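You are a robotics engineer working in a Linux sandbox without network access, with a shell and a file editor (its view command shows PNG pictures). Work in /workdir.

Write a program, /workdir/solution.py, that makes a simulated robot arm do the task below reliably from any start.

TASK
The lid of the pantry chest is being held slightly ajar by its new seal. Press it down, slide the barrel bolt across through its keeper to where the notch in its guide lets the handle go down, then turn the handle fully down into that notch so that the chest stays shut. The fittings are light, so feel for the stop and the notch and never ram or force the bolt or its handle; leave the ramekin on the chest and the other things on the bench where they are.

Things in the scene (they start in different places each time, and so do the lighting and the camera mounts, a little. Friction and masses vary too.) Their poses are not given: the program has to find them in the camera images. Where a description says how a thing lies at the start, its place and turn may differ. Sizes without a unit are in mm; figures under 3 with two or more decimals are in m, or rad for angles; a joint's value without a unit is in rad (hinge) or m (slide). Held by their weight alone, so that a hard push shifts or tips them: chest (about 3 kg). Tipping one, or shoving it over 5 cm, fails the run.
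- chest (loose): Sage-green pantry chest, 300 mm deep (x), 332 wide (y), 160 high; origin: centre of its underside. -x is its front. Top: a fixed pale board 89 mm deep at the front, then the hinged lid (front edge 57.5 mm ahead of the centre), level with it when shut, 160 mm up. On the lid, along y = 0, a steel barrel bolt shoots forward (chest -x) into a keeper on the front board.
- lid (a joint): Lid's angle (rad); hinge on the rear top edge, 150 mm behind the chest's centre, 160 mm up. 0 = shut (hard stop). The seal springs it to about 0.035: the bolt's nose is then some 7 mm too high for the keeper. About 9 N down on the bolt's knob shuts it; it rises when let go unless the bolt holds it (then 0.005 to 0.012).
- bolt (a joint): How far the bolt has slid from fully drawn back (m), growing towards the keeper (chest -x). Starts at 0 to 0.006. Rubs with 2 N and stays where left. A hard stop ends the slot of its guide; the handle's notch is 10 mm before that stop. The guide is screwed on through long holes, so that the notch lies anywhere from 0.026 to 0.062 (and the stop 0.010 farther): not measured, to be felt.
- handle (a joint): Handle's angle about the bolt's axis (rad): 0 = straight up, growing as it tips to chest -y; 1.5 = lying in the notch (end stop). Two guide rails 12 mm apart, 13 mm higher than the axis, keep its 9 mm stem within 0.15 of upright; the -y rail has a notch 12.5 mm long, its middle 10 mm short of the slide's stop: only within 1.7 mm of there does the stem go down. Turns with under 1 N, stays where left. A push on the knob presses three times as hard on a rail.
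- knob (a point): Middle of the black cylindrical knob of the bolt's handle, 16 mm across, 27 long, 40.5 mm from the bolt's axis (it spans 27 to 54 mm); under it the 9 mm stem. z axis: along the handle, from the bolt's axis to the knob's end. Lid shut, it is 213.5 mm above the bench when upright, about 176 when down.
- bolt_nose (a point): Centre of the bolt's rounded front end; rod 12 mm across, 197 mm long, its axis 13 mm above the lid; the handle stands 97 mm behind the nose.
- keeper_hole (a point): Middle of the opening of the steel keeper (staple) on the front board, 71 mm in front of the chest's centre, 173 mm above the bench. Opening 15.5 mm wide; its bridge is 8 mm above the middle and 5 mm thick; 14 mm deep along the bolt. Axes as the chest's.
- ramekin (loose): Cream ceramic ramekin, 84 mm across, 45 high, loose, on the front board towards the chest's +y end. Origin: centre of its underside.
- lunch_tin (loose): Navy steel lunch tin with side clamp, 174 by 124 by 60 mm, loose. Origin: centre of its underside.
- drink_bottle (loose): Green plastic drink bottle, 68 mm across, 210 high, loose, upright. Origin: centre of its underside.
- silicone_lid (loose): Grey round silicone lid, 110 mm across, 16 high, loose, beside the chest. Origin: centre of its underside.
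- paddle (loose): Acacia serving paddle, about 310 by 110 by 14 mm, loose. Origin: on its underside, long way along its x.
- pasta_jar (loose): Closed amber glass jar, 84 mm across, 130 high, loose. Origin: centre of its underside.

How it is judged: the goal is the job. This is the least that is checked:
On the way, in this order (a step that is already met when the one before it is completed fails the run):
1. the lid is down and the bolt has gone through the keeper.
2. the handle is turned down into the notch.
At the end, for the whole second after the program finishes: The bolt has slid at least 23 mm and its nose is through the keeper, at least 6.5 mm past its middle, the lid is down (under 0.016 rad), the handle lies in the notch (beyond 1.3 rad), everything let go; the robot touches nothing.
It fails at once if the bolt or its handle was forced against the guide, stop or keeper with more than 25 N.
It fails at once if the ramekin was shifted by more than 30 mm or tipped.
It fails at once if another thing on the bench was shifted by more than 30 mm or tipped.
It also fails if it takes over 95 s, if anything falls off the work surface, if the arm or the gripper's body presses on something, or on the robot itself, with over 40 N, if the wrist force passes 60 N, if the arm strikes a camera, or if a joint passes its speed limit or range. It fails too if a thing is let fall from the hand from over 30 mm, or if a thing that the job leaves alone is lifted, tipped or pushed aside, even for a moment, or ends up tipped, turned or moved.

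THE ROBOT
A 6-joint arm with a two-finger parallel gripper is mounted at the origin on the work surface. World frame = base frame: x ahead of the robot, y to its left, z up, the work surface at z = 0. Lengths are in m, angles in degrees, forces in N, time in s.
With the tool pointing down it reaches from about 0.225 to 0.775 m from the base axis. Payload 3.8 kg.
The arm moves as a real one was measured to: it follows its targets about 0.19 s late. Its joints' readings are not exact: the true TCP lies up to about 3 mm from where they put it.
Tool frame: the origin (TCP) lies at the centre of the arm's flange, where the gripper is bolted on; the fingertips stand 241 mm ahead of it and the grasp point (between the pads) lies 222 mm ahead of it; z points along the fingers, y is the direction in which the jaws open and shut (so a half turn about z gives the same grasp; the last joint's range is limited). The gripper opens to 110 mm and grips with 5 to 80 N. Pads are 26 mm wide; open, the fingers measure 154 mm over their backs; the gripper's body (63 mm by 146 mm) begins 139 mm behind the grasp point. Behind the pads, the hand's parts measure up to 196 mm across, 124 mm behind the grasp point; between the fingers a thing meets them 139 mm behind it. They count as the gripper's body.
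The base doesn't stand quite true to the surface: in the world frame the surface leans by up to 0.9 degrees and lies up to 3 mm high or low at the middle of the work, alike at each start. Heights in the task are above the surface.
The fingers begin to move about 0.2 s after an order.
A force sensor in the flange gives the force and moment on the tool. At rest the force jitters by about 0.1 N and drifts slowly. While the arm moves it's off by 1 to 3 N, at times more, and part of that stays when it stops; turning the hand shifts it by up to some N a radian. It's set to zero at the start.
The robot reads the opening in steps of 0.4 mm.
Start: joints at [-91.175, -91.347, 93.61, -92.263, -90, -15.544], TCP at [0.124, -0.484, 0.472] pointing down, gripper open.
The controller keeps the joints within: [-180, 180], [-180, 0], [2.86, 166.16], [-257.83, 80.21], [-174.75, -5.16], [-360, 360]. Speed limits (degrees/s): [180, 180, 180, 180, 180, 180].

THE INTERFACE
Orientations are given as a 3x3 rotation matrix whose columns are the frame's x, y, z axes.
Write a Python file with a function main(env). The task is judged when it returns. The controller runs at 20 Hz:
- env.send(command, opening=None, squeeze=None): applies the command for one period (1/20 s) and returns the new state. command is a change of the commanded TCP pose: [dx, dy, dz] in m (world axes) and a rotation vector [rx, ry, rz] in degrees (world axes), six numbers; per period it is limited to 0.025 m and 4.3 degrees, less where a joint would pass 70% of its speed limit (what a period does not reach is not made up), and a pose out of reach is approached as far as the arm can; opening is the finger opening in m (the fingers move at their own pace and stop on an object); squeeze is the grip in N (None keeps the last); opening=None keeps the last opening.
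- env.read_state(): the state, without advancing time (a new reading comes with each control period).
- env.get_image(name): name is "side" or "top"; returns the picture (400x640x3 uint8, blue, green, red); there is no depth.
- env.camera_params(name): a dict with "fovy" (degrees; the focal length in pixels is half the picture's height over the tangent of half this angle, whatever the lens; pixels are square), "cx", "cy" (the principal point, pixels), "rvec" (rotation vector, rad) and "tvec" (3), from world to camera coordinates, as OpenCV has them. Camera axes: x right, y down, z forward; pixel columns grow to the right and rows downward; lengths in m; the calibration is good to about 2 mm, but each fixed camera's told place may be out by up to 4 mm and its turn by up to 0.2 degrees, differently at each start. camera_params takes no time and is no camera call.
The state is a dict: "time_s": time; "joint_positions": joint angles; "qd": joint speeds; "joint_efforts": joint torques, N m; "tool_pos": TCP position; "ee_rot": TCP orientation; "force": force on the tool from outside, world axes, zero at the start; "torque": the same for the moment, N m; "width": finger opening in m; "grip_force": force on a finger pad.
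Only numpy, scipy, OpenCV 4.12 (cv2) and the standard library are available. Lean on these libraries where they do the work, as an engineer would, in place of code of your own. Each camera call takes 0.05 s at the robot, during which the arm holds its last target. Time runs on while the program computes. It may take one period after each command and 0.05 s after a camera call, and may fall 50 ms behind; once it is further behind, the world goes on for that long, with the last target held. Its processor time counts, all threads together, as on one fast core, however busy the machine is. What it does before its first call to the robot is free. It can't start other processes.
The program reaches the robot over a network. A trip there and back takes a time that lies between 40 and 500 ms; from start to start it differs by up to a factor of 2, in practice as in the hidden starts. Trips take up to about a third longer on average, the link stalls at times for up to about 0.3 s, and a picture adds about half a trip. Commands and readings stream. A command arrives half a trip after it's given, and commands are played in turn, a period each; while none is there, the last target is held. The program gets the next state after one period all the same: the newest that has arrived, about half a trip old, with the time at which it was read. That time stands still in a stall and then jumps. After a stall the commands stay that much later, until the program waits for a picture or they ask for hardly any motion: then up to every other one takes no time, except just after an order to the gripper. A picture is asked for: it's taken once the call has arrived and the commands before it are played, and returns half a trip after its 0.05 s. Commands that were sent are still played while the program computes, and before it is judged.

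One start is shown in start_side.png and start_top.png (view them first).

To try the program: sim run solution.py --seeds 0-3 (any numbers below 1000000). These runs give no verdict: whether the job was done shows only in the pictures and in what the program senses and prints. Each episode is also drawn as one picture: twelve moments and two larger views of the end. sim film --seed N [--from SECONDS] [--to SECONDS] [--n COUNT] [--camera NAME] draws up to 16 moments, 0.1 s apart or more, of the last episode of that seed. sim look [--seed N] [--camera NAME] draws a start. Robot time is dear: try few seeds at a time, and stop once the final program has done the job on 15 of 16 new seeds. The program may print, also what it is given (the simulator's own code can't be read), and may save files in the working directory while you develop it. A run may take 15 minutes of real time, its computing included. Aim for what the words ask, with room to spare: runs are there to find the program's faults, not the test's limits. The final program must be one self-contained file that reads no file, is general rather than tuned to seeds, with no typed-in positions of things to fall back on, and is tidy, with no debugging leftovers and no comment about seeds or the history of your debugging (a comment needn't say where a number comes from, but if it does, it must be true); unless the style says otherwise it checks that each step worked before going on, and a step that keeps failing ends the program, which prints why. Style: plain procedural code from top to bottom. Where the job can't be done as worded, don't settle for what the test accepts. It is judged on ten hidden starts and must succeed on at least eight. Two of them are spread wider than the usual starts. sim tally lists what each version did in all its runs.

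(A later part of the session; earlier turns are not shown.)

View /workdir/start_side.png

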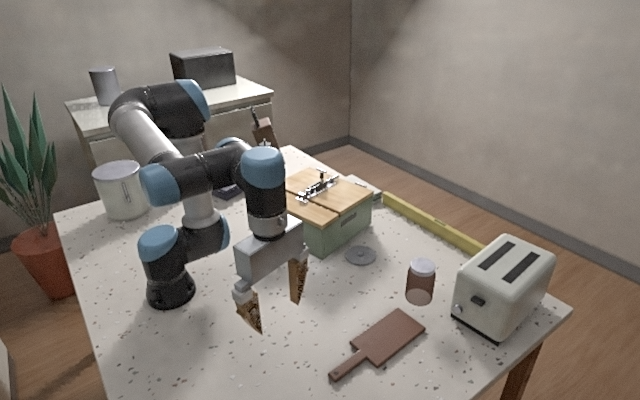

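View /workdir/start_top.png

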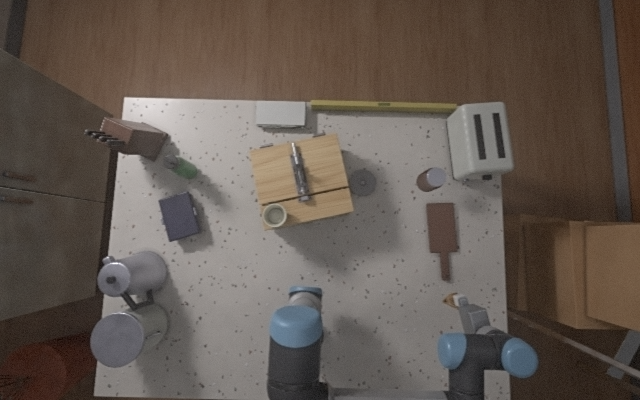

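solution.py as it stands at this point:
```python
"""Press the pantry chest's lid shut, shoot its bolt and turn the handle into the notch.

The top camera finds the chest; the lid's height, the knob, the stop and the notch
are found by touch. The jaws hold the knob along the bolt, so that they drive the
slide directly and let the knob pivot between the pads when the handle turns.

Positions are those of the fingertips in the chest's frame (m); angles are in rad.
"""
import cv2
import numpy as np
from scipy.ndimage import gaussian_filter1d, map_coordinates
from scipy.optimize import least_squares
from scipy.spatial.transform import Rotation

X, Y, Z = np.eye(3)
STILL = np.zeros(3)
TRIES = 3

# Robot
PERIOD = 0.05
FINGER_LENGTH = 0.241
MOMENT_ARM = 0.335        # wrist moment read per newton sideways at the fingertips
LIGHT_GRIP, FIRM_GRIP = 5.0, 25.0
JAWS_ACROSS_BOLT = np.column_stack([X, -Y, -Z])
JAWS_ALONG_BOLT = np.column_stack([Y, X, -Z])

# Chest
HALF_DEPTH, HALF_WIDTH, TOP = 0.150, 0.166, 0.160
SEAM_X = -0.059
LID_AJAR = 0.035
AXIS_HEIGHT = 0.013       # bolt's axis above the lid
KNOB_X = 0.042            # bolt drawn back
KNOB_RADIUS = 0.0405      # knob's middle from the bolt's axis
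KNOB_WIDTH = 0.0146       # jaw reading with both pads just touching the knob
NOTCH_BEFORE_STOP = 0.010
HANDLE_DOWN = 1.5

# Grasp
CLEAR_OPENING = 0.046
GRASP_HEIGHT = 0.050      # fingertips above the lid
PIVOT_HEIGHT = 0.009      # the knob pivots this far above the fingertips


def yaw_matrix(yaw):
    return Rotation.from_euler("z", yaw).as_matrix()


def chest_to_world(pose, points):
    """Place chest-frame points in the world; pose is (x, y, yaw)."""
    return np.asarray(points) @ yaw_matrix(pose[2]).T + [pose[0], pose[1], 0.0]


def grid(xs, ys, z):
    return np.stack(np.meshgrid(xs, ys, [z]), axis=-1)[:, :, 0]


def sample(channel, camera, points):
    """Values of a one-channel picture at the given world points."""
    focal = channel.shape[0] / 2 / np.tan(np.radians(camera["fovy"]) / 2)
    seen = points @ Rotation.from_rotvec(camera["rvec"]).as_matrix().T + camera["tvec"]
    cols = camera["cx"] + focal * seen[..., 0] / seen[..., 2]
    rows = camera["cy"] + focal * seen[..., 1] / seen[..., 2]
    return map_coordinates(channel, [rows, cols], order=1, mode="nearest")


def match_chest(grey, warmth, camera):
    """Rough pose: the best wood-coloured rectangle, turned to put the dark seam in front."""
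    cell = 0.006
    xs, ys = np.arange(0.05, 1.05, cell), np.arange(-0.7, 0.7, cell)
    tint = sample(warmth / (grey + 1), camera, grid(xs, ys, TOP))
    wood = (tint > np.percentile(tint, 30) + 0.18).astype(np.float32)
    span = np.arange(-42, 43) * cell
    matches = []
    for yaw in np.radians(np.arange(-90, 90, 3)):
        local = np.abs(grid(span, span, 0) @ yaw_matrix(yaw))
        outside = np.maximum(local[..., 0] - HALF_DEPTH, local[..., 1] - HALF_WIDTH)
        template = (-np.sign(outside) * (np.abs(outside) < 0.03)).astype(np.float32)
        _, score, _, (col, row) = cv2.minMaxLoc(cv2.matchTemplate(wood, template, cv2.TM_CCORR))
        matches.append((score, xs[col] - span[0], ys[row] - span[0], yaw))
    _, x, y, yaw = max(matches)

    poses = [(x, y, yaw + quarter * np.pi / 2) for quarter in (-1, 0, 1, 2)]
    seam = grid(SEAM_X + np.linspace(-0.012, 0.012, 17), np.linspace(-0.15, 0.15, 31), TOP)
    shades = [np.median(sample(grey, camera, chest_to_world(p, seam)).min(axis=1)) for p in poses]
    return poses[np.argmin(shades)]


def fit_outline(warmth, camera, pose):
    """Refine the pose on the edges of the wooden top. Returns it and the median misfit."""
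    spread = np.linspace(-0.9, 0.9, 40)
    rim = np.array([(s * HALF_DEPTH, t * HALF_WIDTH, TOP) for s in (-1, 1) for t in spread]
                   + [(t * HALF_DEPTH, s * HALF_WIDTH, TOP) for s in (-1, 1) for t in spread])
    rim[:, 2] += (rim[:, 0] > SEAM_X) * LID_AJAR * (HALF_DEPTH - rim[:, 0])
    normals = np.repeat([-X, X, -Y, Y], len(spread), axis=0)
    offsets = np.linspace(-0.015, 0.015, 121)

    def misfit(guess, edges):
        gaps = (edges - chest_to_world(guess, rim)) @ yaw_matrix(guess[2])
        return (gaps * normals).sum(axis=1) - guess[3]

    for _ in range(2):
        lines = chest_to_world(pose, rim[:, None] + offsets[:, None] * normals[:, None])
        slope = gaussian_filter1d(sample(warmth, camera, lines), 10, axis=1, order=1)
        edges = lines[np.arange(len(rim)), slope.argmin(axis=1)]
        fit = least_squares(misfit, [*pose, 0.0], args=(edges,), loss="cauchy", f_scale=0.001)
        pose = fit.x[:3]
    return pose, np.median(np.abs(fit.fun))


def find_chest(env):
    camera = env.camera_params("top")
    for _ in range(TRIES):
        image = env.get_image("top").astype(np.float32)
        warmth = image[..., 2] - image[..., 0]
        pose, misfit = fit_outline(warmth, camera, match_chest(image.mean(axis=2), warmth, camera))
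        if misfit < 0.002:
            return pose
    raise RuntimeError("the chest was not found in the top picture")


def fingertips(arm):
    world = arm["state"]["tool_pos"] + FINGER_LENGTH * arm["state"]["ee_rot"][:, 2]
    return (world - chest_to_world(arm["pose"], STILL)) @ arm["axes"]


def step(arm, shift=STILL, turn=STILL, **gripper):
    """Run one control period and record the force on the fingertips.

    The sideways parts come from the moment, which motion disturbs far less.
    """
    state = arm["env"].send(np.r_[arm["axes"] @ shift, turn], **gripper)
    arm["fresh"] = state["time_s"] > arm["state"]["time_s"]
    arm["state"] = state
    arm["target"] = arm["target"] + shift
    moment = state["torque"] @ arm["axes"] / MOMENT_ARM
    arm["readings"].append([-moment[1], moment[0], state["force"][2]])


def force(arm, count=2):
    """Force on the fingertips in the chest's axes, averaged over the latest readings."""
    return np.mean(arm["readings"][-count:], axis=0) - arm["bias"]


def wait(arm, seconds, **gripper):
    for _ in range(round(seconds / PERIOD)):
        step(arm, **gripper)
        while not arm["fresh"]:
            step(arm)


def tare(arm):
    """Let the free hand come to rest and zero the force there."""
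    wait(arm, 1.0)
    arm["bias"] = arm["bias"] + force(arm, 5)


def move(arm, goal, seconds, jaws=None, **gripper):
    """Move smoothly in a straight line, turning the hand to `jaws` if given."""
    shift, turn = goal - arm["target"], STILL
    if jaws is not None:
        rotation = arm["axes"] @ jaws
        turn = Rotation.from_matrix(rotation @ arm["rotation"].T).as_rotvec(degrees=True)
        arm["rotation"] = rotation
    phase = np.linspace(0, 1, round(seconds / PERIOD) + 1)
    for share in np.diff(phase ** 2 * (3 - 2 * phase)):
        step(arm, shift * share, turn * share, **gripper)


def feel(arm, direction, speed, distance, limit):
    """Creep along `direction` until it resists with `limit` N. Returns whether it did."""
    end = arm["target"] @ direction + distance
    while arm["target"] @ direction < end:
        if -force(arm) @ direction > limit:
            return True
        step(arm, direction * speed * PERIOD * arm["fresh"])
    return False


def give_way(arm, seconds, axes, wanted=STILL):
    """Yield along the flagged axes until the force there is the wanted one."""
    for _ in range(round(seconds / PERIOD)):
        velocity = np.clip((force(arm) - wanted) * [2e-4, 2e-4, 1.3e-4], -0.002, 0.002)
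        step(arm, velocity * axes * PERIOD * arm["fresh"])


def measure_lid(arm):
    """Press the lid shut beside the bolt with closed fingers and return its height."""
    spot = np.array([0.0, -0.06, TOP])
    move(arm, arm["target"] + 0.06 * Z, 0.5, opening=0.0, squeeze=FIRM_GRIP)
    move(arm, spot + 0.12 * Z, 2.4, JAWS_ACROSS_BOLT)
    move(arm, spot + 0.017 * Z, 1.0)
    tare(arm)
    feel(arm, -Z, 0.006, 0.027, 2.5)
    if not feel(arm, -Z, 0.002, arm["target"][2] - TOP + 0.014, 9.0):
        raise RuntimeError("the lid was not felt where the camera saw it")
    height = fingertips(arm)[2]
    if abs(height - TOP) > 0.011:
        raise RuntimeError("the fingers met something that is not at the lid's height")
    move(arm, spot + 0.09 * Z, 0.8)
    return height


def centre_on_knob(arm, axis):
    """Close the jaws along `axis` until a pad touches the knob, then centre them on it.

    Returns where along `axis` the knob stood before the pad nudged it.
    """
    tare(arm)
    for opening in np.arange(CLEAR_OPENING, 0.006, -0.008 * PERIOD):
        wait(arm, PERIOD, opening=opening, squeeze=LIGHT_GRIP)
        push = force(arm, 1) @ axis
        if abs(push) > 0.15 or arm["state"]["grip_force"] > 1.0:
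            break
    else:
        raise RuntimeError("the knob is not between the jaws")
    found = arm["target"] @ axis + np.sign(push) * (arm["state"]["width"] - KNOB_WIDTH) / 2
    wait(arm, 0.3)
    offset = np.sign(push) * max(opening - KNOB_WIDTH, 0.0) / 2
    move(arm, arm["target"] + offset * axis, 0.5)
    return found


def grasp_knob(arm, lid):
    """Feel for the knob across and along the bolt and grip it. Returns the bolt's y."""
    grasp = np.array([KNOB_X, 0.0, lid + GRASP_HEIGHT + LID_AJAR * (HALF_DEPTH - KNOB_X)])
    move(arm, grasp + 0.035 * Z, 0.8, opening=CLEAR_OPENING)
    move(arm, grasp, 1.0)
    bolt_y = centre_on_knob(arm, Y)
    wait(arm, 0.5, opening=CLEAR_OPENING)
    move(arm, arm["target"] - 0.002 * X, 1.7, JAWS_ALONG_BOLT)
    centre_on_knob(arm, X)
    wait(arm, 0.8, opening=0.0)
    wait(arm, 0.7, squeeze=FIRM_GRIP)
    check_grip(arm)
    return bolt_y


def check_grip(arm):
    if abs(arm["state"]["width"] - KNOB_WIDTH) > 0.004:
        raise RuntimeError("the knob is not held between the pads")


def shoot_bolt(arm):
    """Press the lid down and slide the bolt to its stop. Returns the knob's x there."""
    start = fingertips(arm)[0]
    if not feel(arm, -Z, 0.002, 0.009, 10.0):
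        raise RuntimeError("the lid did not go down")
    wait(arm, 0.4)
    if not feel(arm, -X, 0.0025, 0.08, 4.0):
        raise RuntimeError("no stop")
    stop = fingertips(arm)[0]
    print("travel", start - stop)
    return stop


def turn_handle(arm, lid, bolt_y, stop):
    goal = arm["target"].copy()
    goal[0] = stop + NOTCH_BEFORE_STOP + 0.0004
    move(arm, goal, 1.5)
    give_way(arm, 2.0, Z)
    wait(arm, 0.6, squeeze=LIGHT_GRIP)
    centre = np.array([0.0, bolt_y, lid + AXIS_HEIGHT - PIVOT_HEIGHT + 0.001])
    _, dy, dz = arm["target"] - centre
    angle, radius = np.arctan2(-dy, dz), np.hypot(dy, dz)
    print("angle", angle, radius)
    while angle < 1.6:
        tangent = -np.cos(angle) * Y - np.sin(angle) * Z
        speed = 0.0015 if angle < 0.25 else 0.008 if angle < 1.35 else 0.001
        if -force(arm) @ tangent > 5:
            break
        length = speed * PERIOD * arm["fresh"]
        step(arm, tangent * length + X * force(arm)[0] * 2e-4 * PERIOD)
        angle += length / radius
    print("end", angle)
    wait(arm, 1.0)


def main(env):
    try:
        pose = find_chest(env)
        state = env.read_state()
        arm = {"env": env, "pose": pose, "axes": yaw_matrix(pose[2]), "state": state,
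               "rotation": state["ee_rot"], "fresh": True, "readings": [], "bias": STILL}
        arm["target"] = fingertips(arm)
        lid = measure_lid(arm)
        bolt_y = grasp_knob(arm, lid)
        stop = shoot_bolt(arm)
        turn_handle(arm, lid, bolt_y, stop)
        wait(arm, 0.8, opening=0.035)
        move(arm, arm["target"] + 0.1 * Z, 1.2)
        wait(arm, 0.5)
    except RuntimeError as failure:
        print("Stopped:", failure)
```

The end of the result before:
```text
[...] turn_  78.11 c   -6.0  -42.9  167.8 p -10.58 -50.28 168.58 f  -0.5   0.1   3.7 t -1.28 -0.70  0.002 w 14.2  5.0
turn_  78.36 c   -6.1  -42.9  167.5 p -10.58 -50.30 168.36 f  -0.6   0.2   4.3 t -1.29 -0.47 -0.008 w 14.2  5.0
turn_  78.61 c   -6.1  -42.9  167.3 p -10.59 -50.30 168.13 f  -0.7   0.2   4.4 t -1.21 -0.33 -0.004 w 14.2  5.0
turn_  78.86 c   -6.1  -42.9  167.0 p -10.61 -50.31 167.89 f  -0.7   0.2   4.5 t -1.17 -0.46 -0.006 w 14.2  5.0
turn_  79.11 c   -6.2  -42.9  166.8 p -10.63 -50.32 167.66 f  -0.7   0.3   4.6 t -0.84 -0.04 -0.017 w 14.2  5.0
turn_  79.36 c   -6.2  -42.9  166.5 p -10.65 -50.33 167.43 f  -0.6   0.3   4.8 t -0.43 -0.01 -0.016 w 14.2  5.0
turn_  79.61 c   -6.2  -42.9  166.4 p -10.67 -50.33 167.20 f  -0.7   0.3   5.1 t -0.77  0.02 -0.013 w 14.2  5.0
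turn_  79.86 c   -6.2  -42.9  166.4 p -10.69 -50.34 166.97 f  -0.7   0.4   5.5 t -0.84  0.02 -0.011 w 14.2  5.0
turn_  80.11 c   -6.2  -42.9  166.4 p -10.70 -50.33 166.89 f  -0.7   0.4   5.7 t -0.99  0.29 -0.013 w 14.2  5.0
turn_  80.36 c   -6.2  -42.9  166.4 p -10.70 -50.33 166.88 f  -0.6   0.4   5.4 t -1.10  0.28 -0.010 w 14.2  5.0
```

```bash
cd /workdir; python3 - <<'E'
s=open('solution.py').read()
s=s.replace("np.column_stack([X, -Y, -Z])","np.column_stack([-X, Y, -Z])")
s=s.replace('''    """Let the free hand come to rest and zero the force there."""
    wait(arm, 1.0)
    arm["bias"] = arm["bias"] + force(arm, 5)
''','''    """Let the free hand come to rest; zero the force and take the target from the readings."""
    wait(arm, 0.7)
    for _ in range(10):
        before = fingertips(arm)
        wait(arm, 0.2)
        if np.linalg.norm(fingertips(arm) - before) < 0.0002:
            break
    arm["bias"] = arm["bias"] + force(arm, 4)
    arm["target"], arm["rotation"] = fingertips(arm), arm["state"]["ee_rot"]
''')
open('solution.py','w').write(s)
E
cat > probe.py <<'E'

def grasp_knob(arm, lid):
    grasp = np.array([KNOB_X, 0.0, lid + GRASP_HEIGHT + LID_AJAR * (HALF_DEPTH - KNOB_X)])
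    move(arm, grasp + 0.035 * Z, 0.8, opening=CLEAR_OPENING)
    move(arm, grasp, 1.0)
    y=centre_on_knob(arm, Y)
    wait(arm,.6,opening=.0166)
    feel(arm,Y,.0015,.016,1.5); a=fingertips(arm)[1]; wait(arm,.8); fa=force(arm)
    move(arm,arm['target']-.007*Y,1)
    feel(arm,-Y,.0015,.016,1.5); b=fingertips(arm)[1]; wait(arm,.8); fb=force(arm)
    print('knob',y,'rails',a,b,'mid',(a+b)/2,fa,fb)
    raise RuntimeError('done')
E
cat solution.py probe.py harness.py > dev.py; sim run dev.py --seeds 2-5
```

```text
seed 2: ran (30.32 s)
  peaks (forces smoothed over 0.04 s; joint_speed as a share of its limit): {'wrist_N': 14.81, 'joint_speed': 0.3}
  printed:
      [measure_lid] t 9.4 ret 0.1617 tip [ 2.000e-01 -6.020e+01  2.053e+02] Fmin [-4.1 -0.2 -2. ] Fmax [ 0.4  2.4 14.2]
      [centre_on_knob] t 15.7 ret 0.0065 tip [ 42.    0.8 215.4] Fmin [-0.2 -0.1 -1.1] Fmax [0.  0.7 1.1]
    knob 0.0065273828436340255 rails 0.00971894016484463 -0.003689480814242524 mid 0.0030147296753010528 [-0.04916047 -3.3553862  -0.83844207] [-0.28364385  2.04157529  1.37410738]
      [grasp_knob] t 28.1 ret None tip [ 42.   -4.2 215.5] Fmin [-0.3 -3.4 -1.4] Fmax [0.2 2.  1.9]
    Stopped: done
    d/r_502_41.pkl [0.502 0.041 0.396]
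seed 3: ran (34.11 s)
  peaks (forces smoothed over 0.04 s; joint_speed as a share of its limit): {'wrist_N': 15.8, 'joint_speed': 0.25}
  printed:
      [measure_lid] t 9.0 ret 0.1629 tip [  0.2 -60.1 196.8] Fmin [-4.7 -0.3 -2.9] Fmax [ 0.3  2.1 14.8]
      [centre_on_knob] t 16.0 ret 0.0038 tip [4.200e+01 2.000e-01 2.167e+02] Fmin [-0.1 -0.  -1. ] Fmax [0.1 0.8 0.6]
    knob 0.0037680861118571897 rails 0.011263115565947796 -0.0021690137629738738 mid 0.004547050901486961 [-0.39466548 -3.53791118  2.01933157] [-0.20754343  2.09634467  2.22324642]
      [grasp_knob] t 31.7 ret None tip [ 42.   -2.8 216.8] Fmin [-0.4 -3.5 -1.1] Fmax [0.2 2.1 2.8]
    Stopped: done
    d/r_517_-59.pkl [ 0.517 -0.059  0.075]
seed 4: ran (33.0 s)
  peaks (forces smoothed over 0.04 s; joint_speed as a share of its limit): {'wrist_N': 15.38, 'joint_speed': 0.29}
  printed:
      [measure_lid] t 9.4 ret 0.1614 tip [  0.3 -60.  207.8] Fmin [-5.  -0.9 -1.7] Fmax [ 0.5  0.5 14. ]
      [centre_on_knob] t 16.4 ret 0.0036 tip [ 42.    0.4 215.2] Fmin [-0.1 -0.1 -0.7] Fmax [0.  0.8 0.7]
    knob 0.003551056633135165 rails 0.010357673321045402 -0.0027924943303197724 mid 0.0037825894953628144 [-0.72144283 -3.28365701  1.84440986] [-0.11459855  2.18916202  0.02881912]
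      [grasp_knob] t 30.9 ret None tip [ 42.   -3.3 215.3] Fmin [-0.7 -3.3 -1.4] Fmax [0.2 2.2 2.1]
    Stopped: done
    d/r_511_34.pkl [ 0.511  0.034 -0.385]
seed 5: ran (31.55 s)
  peaks (forces smoothed over 0.04 s; joint_speed as a share of its limit): {'wrist_N': 19.05, 'joint_speed': 0.29}
  printed:
      [measure_lid] t 9.3 ret 0.1618 tip [ 1.000e-01 -6.000e+01  1.872e+02] Fmin [-6.3 -0.6 -1.7] Fmax [ 0.2  0.2 18.4]
      [centre_on_knob] t 16.1 ret 0.0051 tip [4.200e+01 2.000e-01 2.156e+02] Fmin [-0.2 -0.1 -1.3] Fmax [0.2 0.8 0.4]
    knob 0.005144509599329178 rails 0.008378344180551589 -0.004688264014300795 mid 0.0018450400831253968 [-0.18381389 -3.83398586  1.34884019] [-0.06304735  2.15151336  1.14841253]
      [grasp_knob] t 28.9 ret None tip [ 42.   -5.4 215.7] Fmin [-0.2 -3.9 -1.9] Fmax [0.3 2.2 1.6]
    Stopped: done
    d/r_521_21.pkl [ 0.521  0.021 -0.197]
seed 2 drawn, picture: /workdir/pics/film_8_2.png
seed 3 drawn, picture: /workdir/pics/film_8_3.png
seed 4 drawn, picture: /workdir/pics/film_8_4.png
seed 5 drawn, picture: /workdir/pics/film_8_5.png
4 run
```

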